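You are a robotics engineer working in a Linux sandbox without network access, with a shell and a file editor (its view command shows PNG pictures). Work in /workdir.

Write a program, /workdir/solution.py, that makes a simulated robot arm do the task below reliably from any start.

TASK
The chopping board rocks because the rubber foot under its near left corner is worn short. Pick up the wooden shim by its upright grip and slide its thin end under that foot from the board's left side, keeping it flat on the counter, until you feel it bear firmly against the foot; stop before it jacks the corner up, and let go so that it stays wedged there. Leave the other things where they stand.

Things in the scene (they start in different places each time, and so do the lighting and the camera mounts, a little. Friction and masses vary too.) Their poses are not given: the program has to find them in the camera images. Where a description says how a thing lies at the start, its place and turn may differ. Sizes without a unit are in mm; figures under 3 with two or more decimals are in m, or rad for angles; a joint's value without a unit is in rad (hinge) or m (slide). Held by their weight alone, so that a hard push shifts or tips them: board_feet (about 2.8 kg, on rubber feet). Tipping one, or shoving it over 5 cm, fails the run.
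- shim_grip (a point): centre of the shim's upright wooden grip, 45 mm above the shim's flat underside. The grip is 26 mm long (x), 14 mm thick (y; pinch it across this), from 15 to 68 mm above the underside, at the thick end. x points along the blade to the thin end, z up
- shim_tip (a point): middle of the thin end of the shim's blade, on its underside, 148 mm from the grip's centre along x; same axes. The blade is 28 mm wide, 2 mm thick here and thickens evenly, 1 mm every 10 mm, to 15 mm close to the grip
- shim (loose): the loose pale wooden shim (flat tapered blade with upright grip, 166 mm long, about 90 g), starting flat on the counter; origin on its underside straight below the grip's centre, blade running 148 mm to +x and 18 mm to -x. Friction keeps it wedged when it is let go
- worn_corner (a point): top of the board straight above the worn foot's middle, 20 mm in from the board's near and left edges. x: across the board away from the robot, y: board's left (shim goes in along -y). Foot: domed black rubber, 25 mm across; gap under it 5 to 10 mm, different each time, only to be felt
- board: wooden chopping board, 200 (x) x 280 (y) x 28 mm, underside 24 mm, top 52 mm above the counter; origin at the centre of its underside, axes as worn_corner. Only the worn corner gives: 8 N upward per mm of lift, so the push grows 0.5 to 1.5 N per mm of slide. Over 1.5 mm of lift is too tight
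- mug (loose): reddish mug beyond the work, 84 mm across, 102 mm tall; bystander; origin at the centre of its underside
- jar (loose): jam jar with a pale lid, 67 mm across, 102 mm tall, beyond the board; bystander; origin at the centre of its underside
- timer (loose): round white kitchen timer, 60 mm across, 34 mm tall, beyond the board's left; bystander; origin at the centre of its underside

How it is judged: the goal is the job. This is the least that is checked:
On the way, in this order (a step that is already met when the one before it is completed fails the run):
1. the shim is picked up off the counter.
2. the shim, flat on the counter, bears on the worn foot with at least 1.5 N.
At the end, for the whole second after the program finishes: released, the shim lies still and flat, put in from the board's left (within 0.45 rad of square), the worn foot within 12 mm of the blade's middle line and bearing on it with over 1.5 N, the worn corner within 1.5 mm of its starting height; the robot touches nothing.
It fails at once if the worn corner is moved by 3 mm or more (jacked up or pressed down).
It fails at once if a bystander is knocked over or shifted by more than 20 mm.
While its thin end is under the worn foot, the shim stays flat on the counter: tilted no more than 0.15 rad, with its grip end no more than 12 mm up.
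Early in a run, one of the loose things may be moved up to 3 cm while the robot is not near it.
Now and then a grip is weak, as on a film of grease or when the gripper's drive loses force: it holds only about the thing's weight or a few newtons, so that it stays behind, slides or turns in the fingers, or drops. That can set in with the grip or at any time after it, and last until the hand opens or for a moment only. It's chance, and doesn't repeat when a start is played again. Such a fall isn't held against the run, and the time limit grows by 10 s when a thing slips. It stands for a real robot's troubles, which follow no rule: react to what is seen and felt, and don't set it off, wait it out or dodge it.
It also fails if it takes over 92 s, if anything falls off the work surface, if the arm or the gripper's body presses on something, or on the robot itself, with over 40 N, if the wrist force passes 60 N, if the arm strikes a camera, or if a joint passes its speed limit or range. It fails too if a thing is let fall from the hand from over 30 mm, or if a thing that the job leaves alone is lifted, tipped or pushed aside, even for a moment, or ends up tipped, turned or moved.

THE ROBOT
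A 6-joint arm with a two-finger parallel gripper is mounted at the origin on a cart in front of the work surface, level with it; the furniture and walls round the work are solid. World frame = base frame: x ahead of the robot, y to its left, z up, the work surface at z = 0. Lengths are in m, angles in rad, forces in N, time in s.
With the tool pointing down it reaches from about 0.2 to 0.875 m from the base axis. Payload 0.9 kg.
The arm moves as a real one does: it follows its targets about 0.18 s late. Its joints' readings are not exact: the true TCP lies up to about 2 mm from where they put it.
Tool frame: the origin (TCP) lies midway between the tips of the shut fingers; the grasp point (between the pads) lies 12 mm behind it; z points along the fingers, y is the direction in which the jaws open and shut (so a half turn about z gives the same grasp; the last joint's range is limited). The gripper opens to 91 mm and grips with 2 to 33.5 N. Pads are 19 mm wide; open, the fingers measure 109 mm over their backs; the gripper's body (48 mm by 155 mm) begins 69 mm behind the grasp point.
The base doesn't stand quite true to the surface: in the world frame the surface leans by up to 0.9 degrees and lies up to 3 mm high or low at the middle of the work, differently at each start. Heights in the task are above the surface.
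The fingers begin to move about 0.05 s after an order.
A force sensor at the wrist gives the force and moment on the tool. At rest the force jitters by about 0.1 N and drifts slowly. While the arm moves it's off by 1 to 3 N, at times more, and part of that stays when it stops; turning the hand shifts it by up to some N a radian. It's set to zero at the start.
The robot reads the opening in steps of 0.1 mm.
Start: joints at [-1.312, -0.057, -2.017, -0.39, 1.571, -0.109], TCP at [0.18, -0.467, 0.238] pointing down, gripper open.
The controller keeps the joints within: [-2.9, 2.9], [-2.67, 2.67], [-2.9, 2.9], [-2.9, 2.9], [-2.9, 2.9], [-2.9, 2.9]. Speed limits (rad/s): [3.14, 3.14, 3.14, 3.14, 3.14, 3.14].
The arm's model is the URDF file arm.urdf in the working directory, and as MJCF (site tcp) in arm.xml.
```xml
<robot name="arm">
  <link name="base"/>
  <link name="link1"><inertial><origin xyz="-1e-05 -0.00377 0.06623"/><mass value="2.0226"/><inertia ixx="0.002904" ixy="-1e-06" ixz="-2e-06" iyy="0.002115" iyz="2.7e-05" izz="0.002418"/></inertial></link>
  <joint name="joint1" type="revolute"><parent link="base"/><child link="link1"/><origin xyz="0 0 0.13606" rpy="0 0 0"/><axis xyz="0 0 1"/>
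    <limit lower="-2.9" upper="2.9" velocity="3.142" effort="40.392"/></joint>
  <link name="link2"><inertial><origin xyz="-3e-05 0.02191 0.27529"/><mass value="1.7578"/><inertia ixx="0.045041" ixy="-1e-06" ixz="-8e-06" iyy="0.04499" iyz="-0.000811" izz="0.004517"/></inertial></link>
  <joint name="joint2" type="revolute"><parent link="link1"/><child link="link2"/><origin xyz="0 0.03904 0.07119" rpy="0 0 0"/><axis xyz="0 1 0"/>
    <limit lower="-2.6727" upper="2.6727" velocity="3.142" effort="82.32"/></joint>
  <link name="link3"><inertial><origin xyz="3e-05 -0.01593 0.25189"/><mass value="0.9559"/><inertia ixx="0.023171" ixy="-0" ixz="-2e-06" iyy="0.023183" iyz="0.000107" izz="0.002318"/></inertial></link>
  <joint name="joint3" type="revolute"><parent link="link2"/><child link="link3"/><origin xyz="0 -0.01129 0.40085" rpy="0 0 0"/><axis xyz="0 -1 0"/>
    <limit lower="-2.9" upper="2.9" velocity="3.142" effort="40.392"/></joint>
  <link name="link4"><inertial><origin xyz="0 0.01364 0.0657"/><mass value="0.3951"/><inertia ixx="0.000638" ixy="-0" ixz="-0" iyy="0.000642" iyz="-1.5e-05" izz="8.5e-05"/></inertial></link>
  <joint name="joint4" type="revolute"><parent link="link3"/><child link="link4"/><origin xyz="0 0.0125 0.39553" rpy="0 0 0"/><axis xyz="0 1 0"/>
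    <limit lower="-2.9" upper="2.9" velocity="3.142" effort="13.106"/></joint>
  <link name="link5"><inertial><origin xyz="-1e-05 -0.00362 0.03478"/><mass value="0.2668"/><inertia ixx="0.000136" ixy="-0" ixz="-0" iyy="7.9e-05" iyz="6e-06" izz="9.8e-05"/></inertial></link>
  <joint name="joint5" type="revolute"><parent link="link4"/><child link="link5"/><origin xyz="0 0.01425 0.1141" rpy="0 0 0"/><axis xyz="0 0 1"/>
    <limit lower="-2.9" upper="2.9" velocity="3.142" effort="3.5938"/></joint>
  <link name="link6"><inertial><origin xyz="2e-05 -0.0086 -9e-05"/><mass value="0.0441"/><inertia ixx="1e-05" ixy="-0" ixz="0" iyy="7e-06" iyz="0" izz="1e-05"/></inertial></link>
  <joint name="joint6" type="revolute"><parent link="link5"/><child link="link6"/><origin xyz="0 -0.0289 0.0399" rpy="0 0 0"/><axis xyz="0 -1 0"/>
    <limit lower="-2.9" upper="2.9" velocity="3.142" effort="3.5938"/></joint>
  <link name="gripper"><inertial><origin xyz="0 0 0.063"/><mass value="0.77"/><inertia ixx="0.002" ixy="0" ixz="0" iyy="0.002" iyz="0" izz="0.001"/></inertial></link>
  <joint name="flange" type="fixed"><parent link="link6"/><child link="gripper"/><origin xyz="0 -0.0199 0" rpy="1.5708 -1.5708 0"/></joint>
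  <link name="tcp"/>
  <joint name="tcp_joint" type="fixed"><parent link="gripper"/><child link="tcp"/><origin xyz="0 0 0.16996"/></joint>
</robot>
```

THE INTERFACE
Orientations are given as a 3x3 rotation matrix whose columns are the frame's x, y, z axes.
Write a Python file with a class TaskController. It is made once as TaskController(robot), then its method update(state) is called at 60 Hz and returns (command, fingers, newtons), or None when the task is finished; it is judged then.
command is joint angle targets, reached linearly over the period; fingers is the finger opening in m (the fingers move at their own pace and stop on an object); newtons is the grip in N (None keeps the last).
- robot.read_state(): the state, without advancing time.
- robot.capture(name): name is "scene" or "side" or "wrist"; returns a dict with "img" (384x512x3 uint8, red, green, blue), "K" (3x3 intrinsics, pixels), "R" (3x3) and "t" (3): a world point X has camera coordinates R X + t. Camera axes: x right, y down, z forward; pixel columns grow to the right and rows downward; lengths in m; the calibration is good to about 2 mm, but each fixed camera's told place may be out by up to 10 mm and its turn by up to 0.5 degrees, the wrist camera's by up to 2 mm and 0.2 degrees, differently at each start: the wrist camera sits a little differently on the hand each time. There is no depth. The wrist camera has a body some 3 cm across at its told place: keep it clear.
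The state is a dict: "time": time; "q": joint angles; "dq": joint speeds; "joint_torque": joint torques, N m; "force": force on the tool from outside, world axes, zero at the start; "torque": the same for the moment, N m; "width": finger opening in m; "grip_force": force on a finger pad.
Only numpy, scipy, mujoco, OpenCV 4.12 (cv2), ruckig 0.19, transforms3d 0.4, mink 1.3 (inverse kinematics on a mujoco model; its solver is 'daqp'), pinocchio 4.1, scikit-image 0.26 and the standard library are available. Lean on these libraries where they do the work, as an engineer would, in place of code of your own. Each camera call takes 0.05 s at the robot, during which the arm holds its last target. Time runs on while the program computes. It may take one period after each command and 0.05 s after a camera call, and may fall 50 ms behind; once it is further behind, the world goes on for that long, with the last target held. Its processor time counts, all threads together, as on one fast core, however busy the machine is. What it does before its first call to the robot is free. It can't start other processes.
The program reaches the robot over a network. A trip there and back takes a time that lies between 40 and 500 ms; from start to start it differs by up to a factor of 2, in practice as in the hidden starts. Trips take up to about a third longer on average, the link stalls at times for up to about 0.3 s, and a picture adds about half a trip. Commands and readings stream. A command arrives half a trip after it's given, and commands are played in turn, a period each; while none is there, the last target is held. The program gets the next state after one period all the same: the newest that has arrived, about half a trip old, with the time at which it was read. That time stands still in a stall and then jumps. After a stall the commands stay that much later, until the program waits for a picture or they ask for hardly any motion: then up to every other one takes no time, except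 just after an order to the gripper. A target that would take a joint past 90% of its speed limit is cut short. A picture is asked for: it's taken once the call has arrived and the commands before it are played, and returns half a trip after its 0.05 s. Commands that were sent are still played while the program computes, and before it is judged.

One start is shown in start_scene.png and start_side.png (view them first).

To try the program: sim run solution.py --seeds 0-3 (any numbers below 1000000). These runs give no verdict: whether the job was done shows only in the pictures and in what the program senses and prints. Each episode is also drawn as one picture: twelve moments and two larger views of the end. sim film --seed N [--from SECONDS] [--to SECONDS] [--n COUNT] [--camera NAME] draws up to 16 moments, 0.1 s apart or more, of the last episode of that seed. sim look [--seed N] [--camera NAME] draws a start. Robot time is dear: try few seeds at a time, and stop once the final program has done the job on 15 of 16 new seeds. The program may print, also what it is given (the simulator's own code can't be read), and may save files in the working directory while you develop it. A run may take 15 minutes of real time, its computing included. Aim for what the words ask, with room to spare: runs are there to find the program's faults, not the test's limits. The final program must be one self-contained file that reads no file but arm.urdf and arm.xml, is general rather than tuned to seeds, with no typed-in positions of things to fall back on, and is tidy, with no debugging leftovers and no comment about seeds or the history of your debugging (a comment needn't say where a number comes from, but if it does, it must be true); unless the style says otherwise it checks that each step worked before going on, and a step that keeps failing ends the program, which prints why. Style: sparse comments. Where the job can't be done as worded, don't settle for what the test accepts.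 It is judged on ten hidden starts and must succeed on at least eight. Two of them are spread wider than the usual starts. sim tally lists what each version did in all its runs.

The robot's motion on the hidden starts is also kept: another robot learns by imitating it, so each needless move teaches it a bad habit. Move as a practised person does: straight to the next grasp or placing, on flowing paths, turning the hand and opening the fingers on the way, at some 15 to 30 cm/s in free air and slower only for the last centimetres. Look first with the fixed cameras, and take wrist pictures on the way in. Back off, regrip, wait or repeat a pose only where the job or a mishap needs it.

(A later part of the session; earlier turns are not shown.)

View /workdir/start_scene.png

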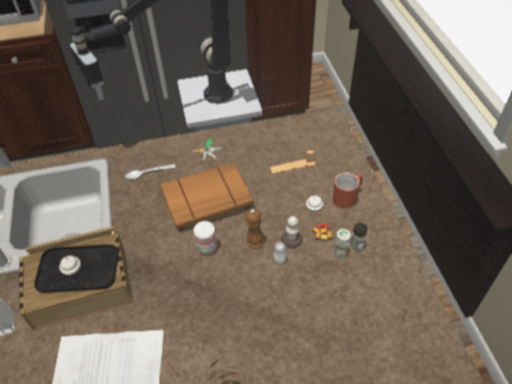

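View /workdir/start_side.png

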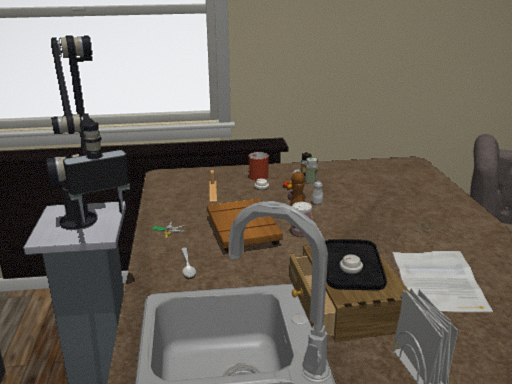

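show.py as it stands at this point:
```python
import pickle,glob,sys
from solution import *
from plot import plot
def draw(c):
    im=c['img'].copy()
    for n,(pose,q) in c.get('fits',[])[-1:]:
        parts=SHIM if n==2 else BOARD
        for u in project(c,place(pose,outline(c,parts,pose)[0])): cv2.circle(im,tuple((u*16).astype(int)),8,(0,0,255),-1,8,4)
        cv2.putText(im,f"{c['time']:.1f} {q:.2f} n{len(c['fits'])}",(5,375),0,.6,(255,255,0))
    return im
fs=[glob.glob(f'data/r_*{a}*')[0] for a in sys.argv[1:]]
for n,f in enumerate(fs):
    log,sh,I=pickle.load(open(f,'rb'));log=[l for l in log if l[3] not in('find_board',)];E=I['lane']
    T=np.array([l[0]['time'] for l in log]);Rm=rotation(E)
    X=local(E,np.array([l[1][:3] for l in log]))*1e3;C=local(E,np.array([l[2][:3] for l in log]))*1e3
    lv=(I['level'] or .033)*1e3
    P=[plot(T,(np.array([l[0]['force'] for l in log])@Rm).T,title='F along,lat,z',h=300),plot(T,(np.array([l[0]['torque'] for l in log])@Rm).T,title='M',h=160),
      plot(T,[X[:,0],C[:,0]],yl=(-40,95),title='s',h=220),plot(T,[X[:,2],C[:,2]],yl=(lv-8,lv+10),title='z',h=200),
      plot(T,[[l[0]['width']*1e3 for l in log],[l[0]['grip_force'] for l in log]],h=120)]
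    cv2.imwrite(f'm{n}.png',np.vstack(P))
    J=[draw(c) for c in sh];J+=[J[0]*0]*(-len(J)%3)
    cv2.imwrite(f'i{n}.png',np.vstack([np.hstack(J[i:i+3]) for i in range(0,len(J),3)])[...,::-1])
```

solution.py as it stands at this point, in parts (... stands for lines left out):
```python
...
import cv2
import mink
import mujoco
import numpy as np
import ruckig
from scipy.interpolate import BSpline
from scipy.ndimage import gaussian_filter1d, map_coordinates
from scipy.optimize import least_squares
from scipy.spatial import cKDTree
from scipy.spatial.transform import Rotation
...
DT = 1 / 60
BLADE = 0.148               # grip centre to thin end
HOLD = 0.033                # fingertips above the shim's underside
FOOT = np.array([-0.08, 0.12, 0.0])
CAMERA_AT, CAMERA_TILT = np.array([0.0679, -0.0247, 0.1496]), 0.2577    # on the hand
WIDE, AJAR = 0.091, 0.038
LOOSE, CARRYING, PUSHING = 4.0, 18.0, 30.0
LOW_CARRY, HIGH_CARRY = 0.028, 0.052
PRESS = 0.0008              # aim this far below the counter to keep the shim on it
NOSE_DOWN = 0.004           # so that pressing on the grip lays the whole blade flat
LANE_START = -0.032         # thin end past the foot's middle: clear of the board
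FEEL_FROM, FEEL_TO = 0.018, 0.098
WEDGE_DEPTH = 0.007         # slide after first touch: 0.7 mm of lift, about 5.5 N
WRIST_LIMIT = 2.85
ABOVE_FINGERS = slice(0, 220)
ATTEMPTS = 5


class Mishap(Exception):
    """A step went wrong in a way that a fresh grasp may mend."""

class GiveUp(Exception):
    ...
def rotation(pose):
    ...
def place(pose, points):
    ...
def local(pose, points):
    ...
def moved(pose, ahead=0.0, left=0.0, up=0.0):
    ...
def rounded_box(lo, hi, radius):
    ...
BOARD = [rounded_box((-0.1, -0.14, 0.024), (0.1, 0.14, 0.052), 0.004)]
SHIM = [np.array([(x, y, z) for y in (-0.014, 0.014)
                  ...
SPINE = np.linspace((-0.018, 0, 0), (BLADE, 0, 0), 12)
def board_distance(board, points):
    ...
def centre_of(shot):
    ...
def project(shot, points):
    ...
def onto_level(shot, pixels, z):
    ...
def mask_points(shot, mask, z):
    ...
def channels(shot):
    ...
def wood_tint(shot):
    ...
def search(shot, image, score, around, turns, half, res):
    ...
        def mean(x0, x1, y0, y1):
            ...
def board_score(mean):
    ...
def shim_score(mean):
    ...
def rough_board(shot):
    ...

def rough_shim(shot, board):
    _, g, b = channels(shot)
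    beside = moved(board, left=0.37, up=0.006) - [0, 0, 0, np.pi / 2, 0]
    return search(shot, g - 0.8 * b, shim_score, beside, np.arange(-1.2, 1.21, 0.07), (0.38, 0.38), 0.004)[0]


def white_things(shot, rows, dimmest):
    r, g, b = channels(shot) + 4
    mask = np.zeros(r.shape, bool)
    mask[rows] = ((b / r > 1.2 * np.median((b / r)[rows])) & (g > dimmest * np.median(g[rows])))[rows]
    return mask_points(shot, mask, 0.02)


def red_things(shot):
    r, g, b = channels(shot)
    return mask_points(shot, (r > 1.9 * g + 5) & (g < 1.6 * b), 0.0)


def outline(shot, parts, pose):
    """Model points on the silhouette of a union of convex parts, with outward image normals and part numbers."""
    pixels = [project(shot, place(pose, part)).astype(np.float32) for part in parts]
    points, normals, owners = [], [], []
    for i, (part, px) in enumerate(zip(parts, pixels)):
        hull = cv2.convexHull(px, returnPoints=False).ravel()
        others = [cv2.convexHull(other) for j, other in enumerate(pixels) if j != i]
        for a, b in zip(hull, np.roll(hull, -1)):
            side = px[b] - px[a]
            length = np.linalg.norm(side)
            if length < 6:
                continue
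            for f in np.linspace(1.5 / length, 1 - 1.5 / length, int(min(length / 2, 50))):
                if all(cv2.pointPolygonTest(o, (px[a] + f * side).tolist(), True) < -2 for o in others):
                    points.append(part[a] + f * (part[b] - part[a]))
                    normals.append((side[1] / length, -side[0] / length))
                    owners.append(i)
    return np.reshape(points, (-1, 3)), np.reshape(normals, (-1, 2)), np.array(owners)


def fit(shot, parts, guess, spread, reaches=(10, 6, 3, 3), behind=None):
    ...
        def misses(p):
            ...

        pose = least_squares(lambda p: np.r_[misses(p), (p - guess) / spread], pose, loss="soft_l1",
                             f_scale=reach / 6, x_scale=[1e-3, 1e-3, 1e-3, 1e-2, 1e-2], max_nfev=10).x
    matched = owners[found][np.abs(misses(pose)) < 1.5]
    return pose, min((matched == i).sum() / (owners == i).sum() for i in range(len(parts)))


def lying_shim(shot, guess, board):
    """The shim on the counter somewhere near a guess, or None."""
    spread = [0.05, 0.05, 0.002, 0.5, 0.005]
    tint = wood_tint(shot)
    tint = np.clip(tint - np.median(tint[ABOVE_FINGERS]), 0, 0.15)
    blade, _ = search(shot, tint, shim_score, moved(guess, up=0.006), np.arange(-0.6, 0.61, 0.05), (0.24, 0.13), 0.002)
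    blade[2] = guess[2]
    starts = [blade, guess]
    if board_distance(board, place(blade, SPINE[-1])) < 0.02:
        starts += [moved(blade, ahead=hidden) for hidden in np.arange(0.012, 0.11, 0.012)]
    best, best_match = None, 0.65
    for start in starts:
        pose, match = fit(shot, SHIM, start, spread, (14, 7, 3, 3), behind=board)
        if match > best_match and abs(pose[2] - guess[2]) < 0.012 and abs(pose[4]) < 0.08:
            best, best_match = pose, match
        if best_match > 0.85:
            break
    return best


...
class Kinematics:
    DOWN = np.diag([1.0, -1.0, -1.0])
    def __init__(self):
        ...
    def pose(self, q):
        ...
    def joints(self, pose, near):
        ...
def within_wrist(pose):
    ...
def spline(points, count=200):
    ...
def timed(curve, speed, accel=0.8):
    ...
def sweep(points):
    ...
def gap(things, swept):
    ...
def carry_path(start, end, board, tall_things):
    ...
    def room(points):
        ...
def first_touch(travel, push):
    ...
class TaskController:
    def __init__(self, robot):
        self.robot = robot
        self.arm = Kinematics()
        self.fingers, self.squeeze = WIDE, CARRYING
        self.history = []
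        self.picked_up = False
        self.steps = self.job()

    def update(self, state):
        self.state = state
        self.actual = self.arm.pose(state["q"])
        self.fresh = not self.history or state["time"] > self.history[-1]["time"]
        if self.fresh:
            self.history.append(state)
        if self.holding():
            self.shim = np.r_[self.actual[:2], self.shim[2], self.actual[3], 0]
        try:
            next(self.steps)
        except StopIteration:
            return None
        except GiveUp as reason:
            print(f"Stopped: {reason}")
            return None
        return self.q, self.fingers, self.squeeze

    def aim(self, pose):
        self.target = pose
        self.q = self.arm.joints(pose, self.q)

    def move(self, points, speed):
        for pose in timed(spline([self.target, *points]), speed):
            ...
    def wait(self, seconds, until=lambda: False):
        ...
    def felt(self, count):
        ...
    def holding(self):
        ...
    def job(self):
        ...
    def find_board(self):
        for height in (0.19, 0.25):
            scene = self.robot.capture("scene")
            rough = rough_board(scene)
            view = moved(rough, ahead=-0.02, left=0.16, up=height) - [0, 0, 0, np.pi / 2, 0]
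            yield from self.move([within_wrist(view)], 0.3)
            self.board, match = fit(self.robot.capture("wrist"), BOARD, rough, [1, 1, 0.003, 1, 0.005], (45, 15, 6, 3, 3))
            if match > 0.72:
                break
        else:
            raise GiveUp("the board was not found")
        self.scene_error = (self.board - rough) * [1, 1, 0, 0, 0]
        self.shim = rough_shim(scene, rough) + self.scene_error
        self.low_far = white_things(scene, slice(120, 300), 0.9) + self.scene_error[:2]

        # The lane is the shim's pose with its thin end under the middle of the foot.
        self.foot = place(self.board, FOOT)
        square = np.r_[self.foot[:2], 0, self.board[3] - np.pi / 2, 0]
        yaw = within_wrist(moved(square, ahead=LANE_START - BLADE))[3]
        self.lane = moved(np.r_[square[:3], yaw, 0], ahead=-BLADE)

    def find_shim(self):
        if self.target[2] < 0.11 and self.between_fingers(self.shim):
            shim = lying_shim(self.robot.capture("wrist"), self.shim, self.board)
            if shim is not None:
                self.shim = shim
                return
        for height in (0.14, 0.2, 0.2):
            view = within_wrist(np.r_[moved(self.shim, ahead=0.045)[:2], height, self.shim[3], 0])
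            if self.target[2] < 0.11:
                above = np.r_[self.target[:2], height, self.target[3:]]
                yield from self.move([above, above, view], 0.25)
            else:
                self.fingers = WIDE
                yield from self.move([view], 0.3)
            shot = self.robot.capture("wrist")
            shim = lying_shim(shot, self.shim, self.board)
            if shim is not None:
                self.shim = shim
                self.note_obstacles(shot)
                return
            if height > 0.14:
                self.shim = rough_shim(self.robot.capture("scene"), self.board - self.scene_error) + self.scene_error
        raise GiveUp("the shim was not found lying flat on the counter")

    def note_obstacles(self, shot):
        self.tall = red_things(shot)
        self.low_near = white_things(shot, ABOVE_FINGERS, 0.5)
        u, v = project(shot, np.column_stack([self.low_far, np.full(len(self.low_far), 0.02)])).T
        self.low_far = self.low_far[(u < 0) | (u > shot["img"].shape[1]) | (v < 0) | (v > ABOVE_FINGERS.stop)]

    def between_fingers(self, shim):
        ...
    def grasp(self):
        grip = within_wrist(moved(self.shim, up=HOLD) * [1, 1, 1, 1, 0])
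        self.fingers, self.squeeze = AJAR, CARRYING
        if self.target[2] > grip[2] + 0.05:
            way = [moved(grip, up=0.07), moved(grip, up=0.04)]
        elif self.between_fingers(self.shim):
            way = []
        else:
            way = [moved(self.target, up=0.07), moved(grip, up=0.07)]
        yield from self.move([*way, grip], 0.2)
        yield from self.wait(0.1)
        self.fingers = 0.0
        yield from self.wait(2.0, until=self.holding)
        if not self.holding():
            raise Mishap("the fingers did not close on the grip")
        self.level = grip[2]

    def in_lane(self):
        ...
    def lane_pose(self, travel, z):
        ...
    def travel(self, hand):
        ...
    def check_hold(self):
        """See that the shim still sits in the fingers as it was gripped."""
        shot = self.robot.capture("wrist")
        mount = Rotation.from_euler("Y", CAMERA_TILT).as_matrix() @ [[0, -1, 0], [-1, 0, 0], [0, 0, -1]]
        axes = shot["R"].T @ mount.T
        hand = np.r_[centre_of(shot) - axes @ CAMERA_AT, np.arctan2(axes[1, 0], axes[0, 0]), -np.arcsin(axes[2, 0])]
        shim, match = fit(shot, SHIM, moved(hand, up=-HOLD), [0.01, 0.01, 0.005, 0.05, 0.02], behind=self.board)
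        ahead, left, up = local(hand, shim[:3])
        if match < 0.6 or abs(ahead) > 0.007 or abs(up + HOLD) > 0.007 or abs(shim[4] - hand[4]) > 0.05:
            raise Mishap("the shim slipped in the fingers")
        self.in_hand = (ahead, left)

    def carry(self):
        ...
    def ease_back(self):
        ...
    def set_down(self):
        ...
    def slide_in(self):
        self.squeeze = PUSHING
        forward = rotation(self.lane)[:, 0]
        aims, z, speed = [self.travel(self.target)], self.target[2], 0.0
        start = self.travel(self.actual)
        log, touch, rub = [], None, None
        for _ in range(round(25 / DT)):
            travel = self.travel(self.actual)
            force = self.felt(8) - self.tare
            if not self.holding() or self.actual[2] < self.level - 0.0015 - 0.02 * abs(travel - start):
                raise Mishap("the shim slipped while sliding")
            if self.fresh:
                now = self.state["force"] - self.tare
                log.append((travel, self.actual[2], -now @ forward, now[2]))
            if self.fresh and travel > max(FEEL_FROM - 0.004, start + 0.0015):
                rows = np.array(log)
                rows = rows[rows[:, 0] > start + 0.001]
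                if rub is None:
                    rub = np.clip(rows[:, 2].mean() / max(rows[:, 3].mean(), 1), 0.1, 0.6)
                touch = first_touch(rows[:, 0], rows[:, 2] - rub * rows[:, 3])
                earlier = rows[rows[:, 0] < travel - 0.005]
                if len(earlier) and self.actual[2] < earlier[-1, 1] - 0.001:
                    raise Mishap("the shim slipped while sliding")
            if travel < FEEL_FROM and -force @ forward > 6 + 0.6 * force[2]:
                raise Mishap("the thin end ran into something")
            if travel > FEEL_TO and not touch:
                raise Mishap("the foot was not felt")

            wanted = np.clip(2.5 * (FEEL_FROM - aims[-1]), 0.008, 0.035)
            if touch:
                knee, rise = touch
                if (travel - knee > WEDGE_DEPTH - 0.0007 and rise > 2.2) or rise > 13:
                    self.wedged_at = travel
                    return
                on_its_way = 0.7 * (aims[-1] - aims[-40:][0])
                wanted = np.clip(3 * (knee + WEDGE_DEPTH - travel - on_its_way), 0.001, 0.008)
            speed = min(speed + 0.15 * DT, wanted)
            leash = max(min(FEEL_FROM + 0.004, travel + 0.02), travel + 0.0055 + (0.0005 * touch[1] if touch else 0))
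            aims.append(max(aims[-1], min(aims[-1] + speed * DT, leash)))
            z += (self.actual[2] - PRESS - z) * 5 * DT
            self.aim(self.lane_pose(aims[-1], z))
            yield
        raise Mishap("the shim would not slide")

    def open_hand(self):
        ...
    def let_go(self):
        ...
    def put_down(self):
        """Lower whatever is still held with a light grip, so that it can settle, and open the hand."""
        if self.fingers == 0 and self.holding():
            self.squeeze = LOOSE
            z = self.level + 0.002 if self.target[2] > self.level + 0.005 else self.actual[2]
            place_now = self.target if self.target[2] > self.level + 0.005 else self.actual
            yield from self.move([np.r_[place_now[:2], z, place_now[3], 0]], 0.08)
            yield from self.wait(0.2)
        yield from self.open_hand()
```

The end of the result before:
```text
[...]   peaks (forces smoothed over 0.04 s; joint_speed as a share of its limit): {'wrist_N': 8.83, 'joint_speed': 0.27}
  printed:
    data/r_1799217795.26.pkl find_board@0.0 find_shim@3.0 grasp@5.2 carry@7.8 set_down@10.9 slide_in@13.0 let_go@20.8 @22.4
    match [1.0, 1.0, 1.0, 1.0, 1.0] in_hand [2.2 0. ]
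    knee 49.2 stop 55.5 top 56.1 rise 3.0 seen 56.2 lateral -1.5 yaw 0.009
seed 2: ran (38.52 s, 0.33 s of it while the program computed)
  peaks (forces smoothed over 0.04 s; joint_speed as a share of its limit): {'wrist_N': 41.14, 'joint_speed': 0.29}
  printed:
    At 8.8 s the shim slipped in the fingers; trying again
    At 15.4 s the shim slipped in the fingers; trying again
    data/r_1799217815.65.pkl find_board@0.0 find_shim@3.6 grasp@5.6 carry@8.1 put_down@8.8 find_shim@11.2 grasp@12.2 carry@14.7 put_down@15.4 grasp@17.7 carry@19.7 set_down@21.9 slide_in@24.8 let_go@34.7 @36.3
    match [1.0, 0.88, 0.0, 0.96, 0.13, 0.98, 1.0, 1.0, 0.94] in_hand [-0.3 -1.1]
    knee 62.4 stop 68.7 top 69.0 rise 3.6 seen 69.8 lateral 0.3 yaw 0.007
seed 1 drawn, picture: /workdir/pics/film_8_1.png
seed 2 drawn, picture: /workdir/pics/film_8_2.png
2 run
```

```bash
cd /workdir; python show.py 7795.26 7815.65
```

View /workdir/m0.png

View /workdir/m1.png

View /workdir/i1.png

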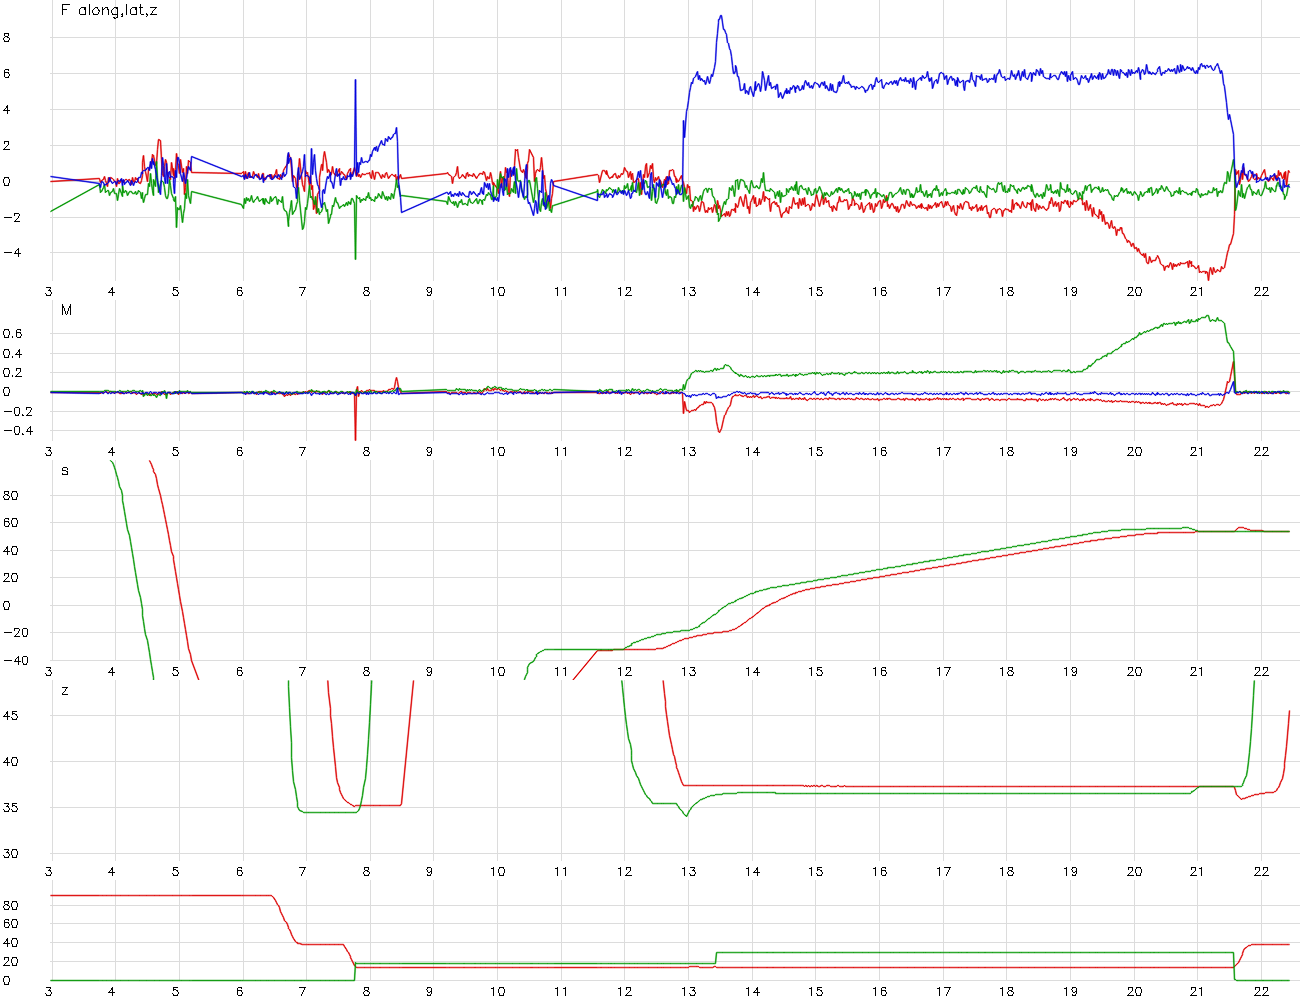

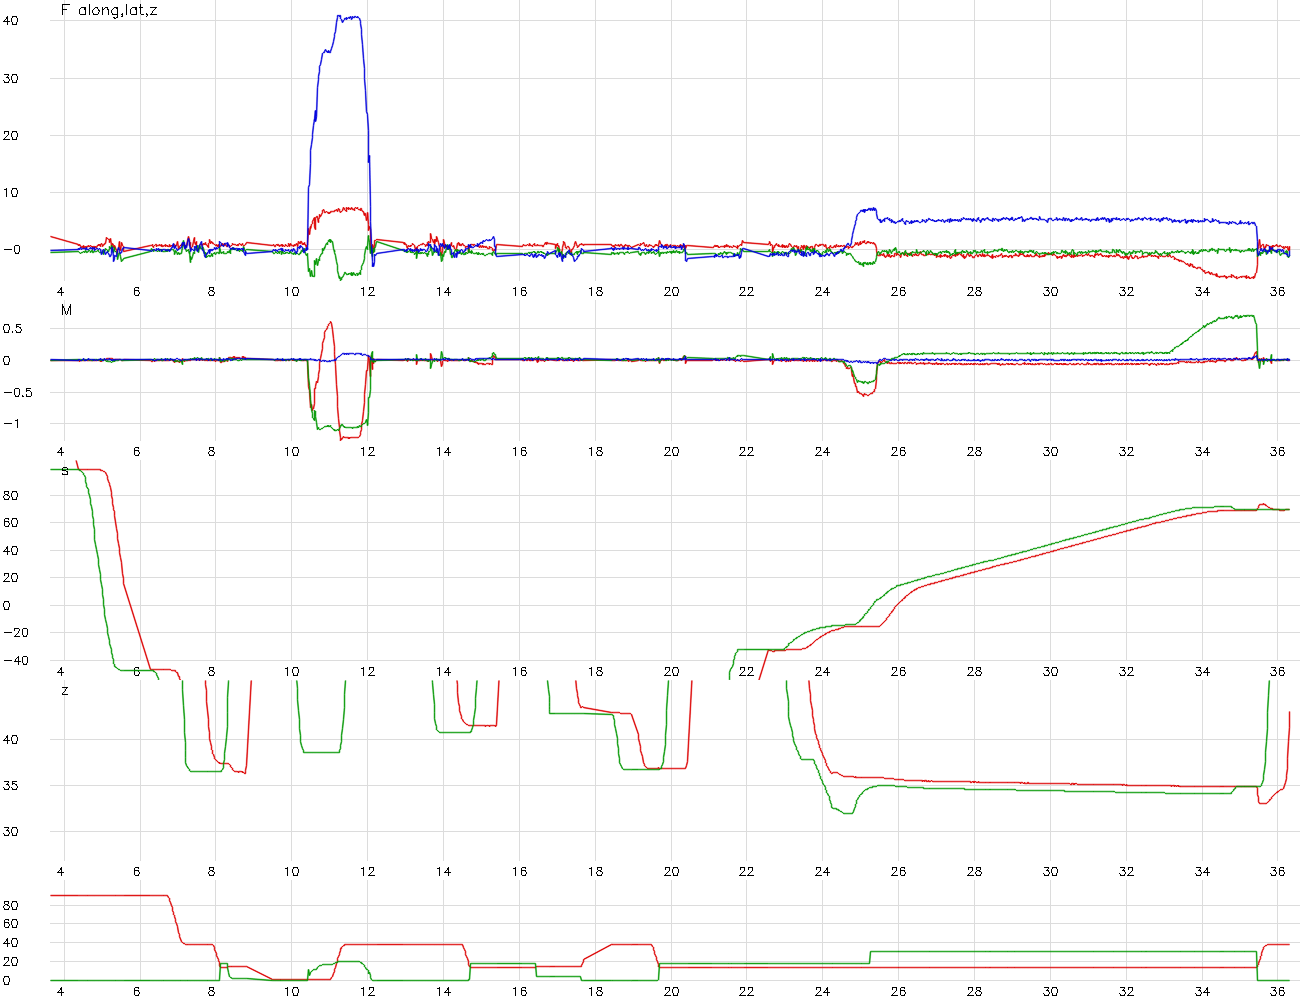

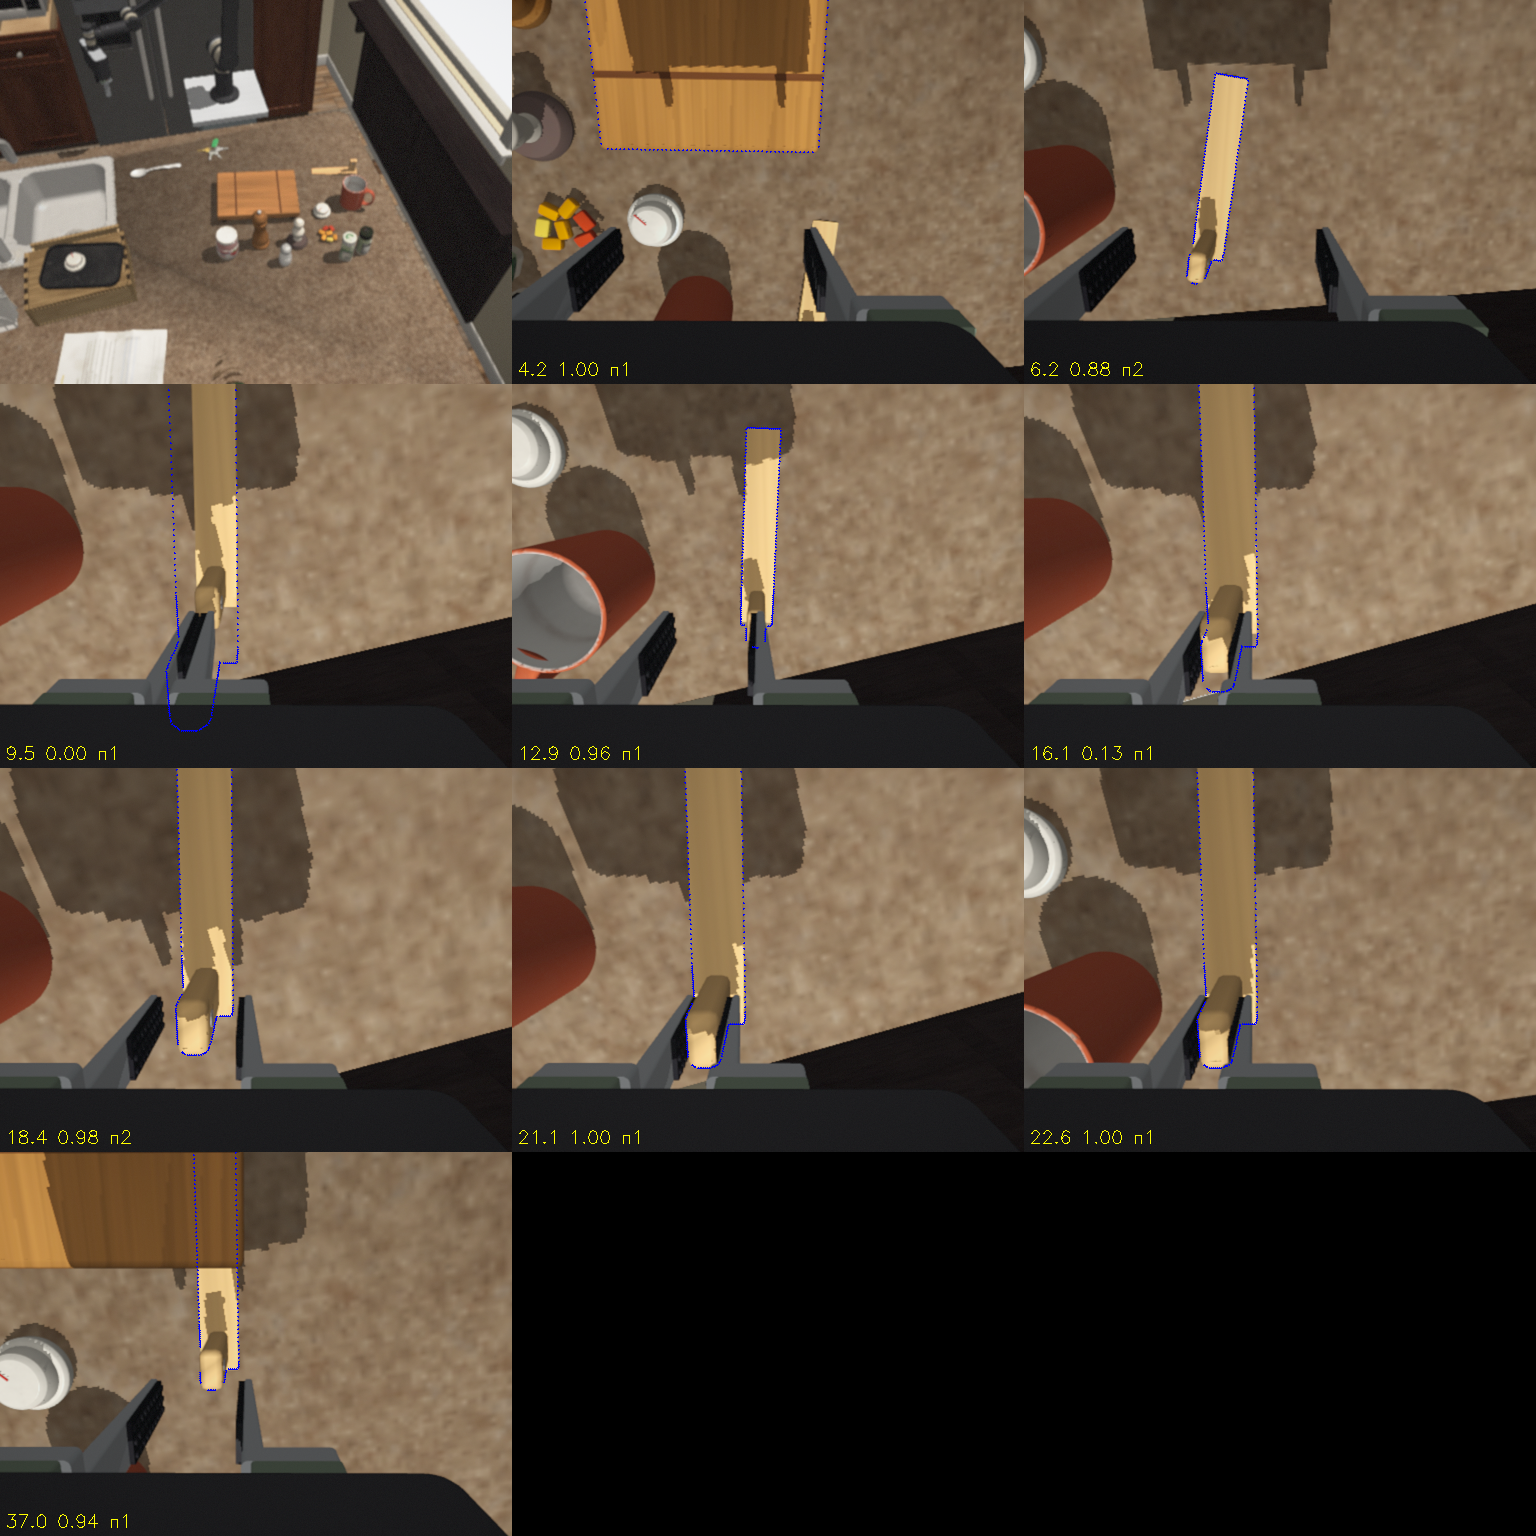

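```bash
cd /workdir; cat > w.py <<'E'
import pickle,glob,sys
from solution import *
R=[]
for a in sys.argv[1:]:
    log,sh,I=pickle.load(open(glob.glob(f'data/r_*{a}*')[0],'rb'))
    r=[]
    for c,P in((sh[0],white_things(sh[0],slice(120,300),.9)),(sh[2],white_things(sh[2],ABOVE_FINGERS,.5))):
        im=c['img'].copy()
        for u in project(c,np.c_[P,np.full(len(P),.02)]): cv2.circle(im,tuple(u.round().astype(int)),0,(0,0,255))
        if c is sh[2]:
          P=red_things(c)
          for u in project(c,np.c_[P,np.full(len(P),.0)]): cv2.circle(im,tuple(u.round().astype(int)),0,(0,255,0))
        r.append(im)
    R.append(np.hstack(r))
cv2.imwrite('m.png',np.vstack(R)[...,::-1])
E
python w.py 7795.26 7815.65
```

View /workdir/m.png

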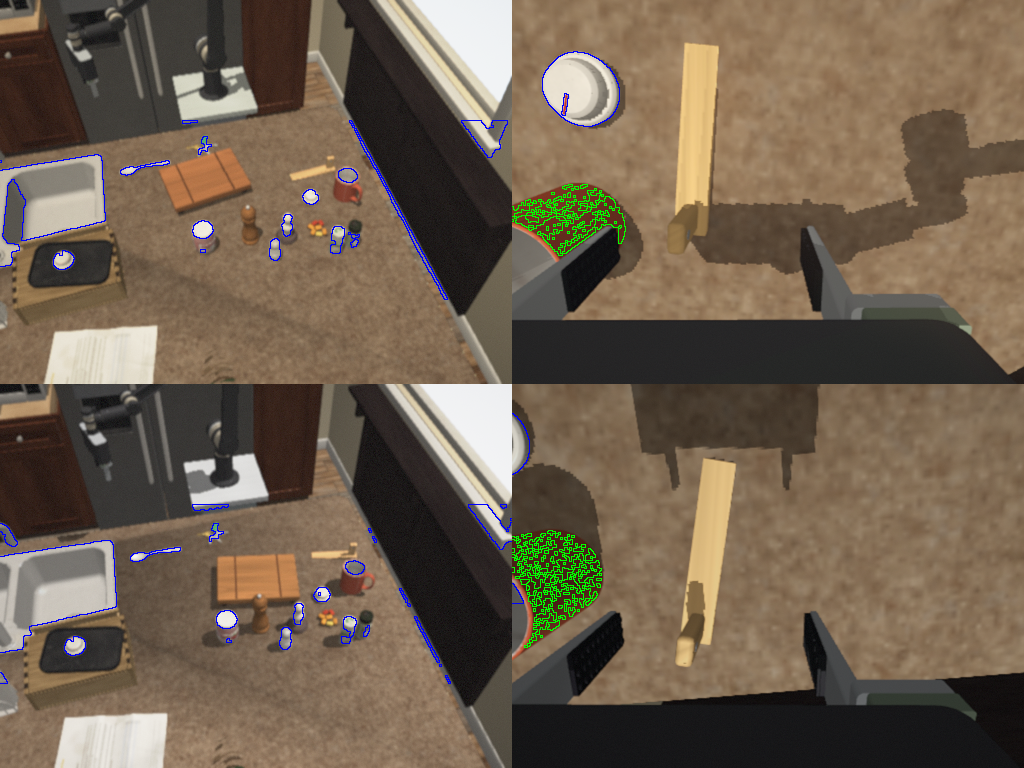

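```bash
cd /workdir; cat > ed.py <<'E'
class Ed:
    def __enter__(e): e.s=open('solution.py').read();return e
    def __call__(e,a,b):
        assert e.s.count(a)==1,(e.s.count(a),a)
        e.s=e.s.replace(a,b)
    def __exit__(e,t,*a):
        if t is None: open('solution.py','w').write(e.s);open('dev.py','w').write(e.s+open('wrap.py').read())
E
python - <<'E'
from ed import Ed
with Ed() as rep:
  a=rep.s.index('def white_things');b=rep.s.index('def outline')
  rep.s=rep.s[:a]+'''def red_mask(shot):
    r, g, b = cv2.blur(shot["img"], (3, 3)).astype(np.float32).transpose(2, 0, 1)
    return (r > 1.9 * g + 5) & (g < 1.8 * b)


def red_things(shot):
    return mask_points(shot, red_mask(shot), 0.0)


def white_things(shot, rows, dimmest):
    """Outlines of the white things in some rows of a picture, leaving out the inside of the mug."""
    r, g, b = channels(shot) + 4
    mask = np.zeros(r.shape, np.uint8)
    mask[rows] = ((b / r > 1.2 * np.median((b / r)[rows])) & (g > dimmest * np.median(g[rows])))[rows]
    _, labels = cv2.connectedComponents(mask)
    mug = cv2.dilate(cv2.erode(red_mask(shot).astype(np.uint8), np.ones((7, 7))), np.ones((17, 17)))
    return mask_points(shot, ~np.isin(labels, [0, *np.unique(labels[mug > 0])]), 0.02)


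'''+rep.s[b:]
  rep('WEDGE_DEPTH = 0.007         # slide after first touch: 0.7 mm of lift, about 5.5 N','WEDGE_DEPTH = 0.008         # slide after first touch: 0.8 mm of lift, about 6 N')
  rep('ABOVE_FINGERS = slice(0, 220)','ABOVE_FINGERS = slice(0, 220)   # rows of the wrist picture\nCOUNTER_ROWS = slice(120, 384)  # rows of the scene picture')
  rep('slice(120, 300)','COUNTER_ROWS')
  rep('''def lying_shim(shot, guess, board):
    """The shim on the counter somewhere near a guess, or None."""
    spread = [0.05, 0.05, 0.002, 0.5, 0.005]
''','''def lying_shim(shot, guess, board, height_known):
    """The shim on the counter somewhere near a guess, or None."""
    spread = [0.05, 0.05, 0.0003 if height_known else 0.002, 0.5, 0.003]
''')
  rep('''        self.state = state
        self.actual = self.arm.pose(state["q"])
        self.fresh = not self.history or state["time"] > self.history[-1]["time"]
        if self.fresh:
            self.history.append(state)
        if self.holding():
            self.shim = np.r_[self.actual[:2], self.shim[2], self.actual[3], 0]
        try:''','''        self.read(state)
        try:''')
  rep('''    def aim(self, pose):''','''    def read(self, state):
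        self.state = state
        self.actual = self.arm.pose(state["q"])
        self.fresh = not self.history or state["time"] > self.history[-1]["time"]
        if self.fresh:
            self.history.append(state)
        if self.level is not None and self.holding():
            self.shim = np.r_[self.actual[:2], self.level - HOLD, self.actual[3], 0]

    def picture(self, camera):
        shot = self.robot.capture(camera)
        self.read(self.robot.read_state())
        return shot

    def aim(self, pose):''')
  rep('''        self.picked_up = False
''','''        self.level = None       # the hand's height with the held shim on the counter
        self.picked_up = False
''')
  rep.s=rep.s.replace('self.robot.capture("','self.picture("')
  a=rep.s.index('    def find_shim');b=rep.s.index('    def note_obs')
  rep.s=rep.s[:a]+'''    def find_shim(self):
        again = self.level is not None
        if again and self.between_fingers(self.shim):
            shim = lying_shim(self.picture("wrist"), self.shim, self.board, again)
            if shim is not None:
                self.shim = shim
                return
        for height in (0.14, 0.2, 0.2):
            view = within_wrist(np.r_[moved(self.shim, ahead=0.045)[:2], height, self.shim[3], 0])
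            way = [np.r_[self.target[:2], height, self.target[3:]]] * 2 if self.target[2] < OVER_MUG else []
            for _ in self.move([*way, view], 0.3):
                if self.target[2] > OVER_MUG:
                    self.fingers = WIDE
                yield
            shot = self.picture("wrist")
            shim = lying_shim(shot, self.shim, self.board, again)
            if shim is not None:
                self.shim = shim
                self.note_obstacles(shot)
                return
            if height > 0.14:
                rough = rough_shim(self.picture("scene"), self.board - self.scene_error) + self.scene_error
                self.shim = np.r_[rough[:2], self.shim[2], rough[3:]]
        raise GiveUp("the shim was not found lying flat on the counter")

'''+rep.s[b:]
  rep('LOW_CARRY, HIGH_CARRY = 0.028, 0.052','LOW_CARRY, HIGH_CARRY, OVER_MUG = 0.028, 0.052, 0.115')
  rep('''        if self.target[2] > grip[2] + 0.05:''','''        if self.target[2] > OVER_MUG:''')
  rep('''way = [moved(self.target, up=0.07), moved(grip, up=0.07)]''','''way = [np.r_[self.target[:2], OVER_MUG, self.target[3:]], moved(grip, up=0.07), moved(grip, up=0.05)]''')
  rep('''[0.01, 0.01, 0.005, 0.05, 0.02], behind''','''[0.01, 0.01, 0.005, 0.05, 0.02], (18, 9, 4, 3), behind''')
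  rep("np.clip(2.5 * (FEEL_FROM - aims[-1]), 0.008, 0.035)","np.clip(3 * (FEEL_FROM - aims[-1]), 0.01, 0.035)")
  rep("on_its_way), 0.001, 0.008)","on_its_way), 0.0015, 0.01)")
  rep("travel + 0.0055 +","travel + 0.0065 +")
  a=rep.s.index('        if self.fingers == 0 and self.holding():')
  rep.s=rep.s[:a]+'''        if self.holding():
            self.fingers, self.squeeze = 0.012, LOOSE
            if self.target[2] > self.level + 0.005:
                yield from self.move([np.r_[self.target[:2], self.level + 0.002, self.target[3], 0]], 0.08)
                yield from self.wait(0.2)
        yield from self.open_hand()
'''
E
python w.py 7795.26 7815.65; sim run dev.py --seeds 20-23
```

```text
seed 20: stopped at 0.39 s: the program stopped with an error, or used up its computing time (0.39 s)
  peaks (forces smoothed over 0.04 s; joint_speed as a share of its limit): {'wrist_N': 0.12, 'joint_speed': 0.0}
  printed:
    Traceback (most recent call last):
      File "/workdir/dev.py", line 663, in update
        try: o=super().update(st)
               ~~~~~~~~~~~~~~^^^^
      File "/workdir/dev.py", line 371, in update
        next(self.steps)
        ~~~~^^^^^^^^^^^^
      File "/workdir/dev.py", line 416, in job
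        yield from self.find_board()
      File "/workdir/dev.py", line 437, in find_board
        scene = self.picture("scene")
      File "/workdir/dev.py", line 390, in picture
        self.read(self.robot.read_state())
                  ^^^^^^^^^^^^^^^^^^^^^
    AttributeError: '_R' object has no attribute 'read_state'
    Traceback (most recent call last):
      File "/workdir/dev.py", line 674, in update
        print('match',[round(float(c['fits'][-1][1][1]),2) for c in s.robot.shots if 'fits' in c],'in_hand',np.round(np.array(info['in_hand'])*1e3,1))
                                                                                                                     ~~~~~~~~~~~~~~~~~~~~~~~~~^~~~
    TypeError: unsupported operand type(s) for *: 'NoneType' and 'float'
    data/r_1799217920.85.pkl @0.0
seed 21: stopped at 0.62 s: the program stopped with an error, or used up its computing time (0.62 s)
  peaks (forces smoothed over 0.04 s; joint_speed as a share of its limit): {'wrist_N': 0.01, 'joint_speed': 0.0}
  printed:
    Traceback (most recent call last):
      File "/workdir/dev.py", line 663, in update
        try: o=super().update(st)
               ~~~~~~~~~~~~~~^^^^
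      File "/workdir/dev.py", line 371, in update
        next(self.steps)
        ~~~~^^^^^^^^^^^^
      File "/workdir/dev.py", line 416, in job
        yield from self.find_board()
      File "/workdir/dev.py", line 437, in find_board
        scene = self.picture("scene")
      File "/workdir/dev.py", line 390, in picture
        self.read(self.robot.read_state())
                  ^^^^^^^^^^^^^^^^^^^^^
    AttributeError: '_R' object has no attribute 'read_state'
    Traceback (most recent call last):
      File "/workdir/dev.py", line 674, in update
        print('match',[round(float(c['fits'][-1][1][1]),2) for c in s.robot.shots if 'fits' in c],'in_hand',np.round(np.array(info['in_hand'])*1e3,1))
                                                                                                                     ~~~~~~~~~~~~~~~~~~~~~~~~~^~~~
    TypeError: unsupported operand type(s) for *: 'NoneType' and 'float'
    data/r_1799217920.45.pkl @0.0
seed 22: stopped at 0.51 s: the program stopped with an error, or used up its computing time (0.51 s)
  peaks (forces smoothed over 0.04 s; joint_speed as a share of its limit): {'wrist_N': 0.01, 'joint_speed': 0.0}
  printed:
    Traceback (most recent call last):
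      File "/workdir/dev.py", line 663, in update
        try: o=super().update(st)
               ~~~~~~~~~~~~~~^^^^
      File "/workdir/dev.py", line 371, in update
        next(self.steps)
        ~~~~^^^^^^^^^^^^
      File "/workdir/dev.py", line 416, in job
        yield from self.find_board()
      File "/workdir/dev.py", line 437, in find_board
        scene = self.picture("scene")
      File "/workdir/dev.py", line 390, in picture
        self.read(self.robot.read_state())
                  ^^^^^^^^^^^^^^^^^^^^^
    AttributeError: '_R' object has no attribute 'read_state'
    Traceback (most recent call last):
      File "/workdir/dev.py", line 674, in update
        print('match',[round(float(c['fits'][-1][1][1]),2) for c in s.robot.shots if 'fits' in c],'in_hand',np.round(np.array(info['in_hand'])*1e3,1))
                                                                                                                     ~~~~~~~~~~~~~~~~~~~~~~~~~^~~~
    TypeError: unsupported operand type(s) for *: 'NoneType' and 'float'
    data/r_1799217920.19.pkl @0.0
seed 23: stopped at 0.46 s: the program stopped with an error, or used up its computing time (0.46 s)
  peaks (forces smoothed over 0.04 s; joint_speed as a share of its limit): {'wrist_N': 0.13, 'joint_speed': 0.0}
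  printed:
    Traceback (most recent call last):
      File "/workdir/dev.py", line 663, in update
        try: o=super().update(st)
               ~~~~~~~~~~~~~~^^^^
      File "/workdir/dev.py", line 371, in update
        next(self.steps)
        ~~~~^^^^^^^^^^^^
      File "/workdir/dev.py", line 416, in job
        yield from self.find_board()
      File "/workdir/dev.py", line 437, in find_board
        scene = self.picture("scene")
      File "/workdir/dev.py", line 390, in picture
        self.read(self.robot.read_state())
                  ^^^^^^^^^^^^^^^^^^^^^
    AttributeError: '_R' object has no attribute 'read_state'
    Traceback (most recent call last):
      File "/workdir/dev.py", line 674, in update
        print('match',[round(float(c['fits'][-1][1][1]),2) for c in s.robot.shots if 'fits' in c],'in_hand',np.round(np.array(info['in_hand'])*1e3,1))
                                                                                                                     ~~~~~~~~~~~~~~~~~~~~~~~~~^~~~
    TypeError: unsupported operand type(s) for *: 'NoneType' and 'float'
    data/r_1799217920.32.pkl @0.0
4 run
```

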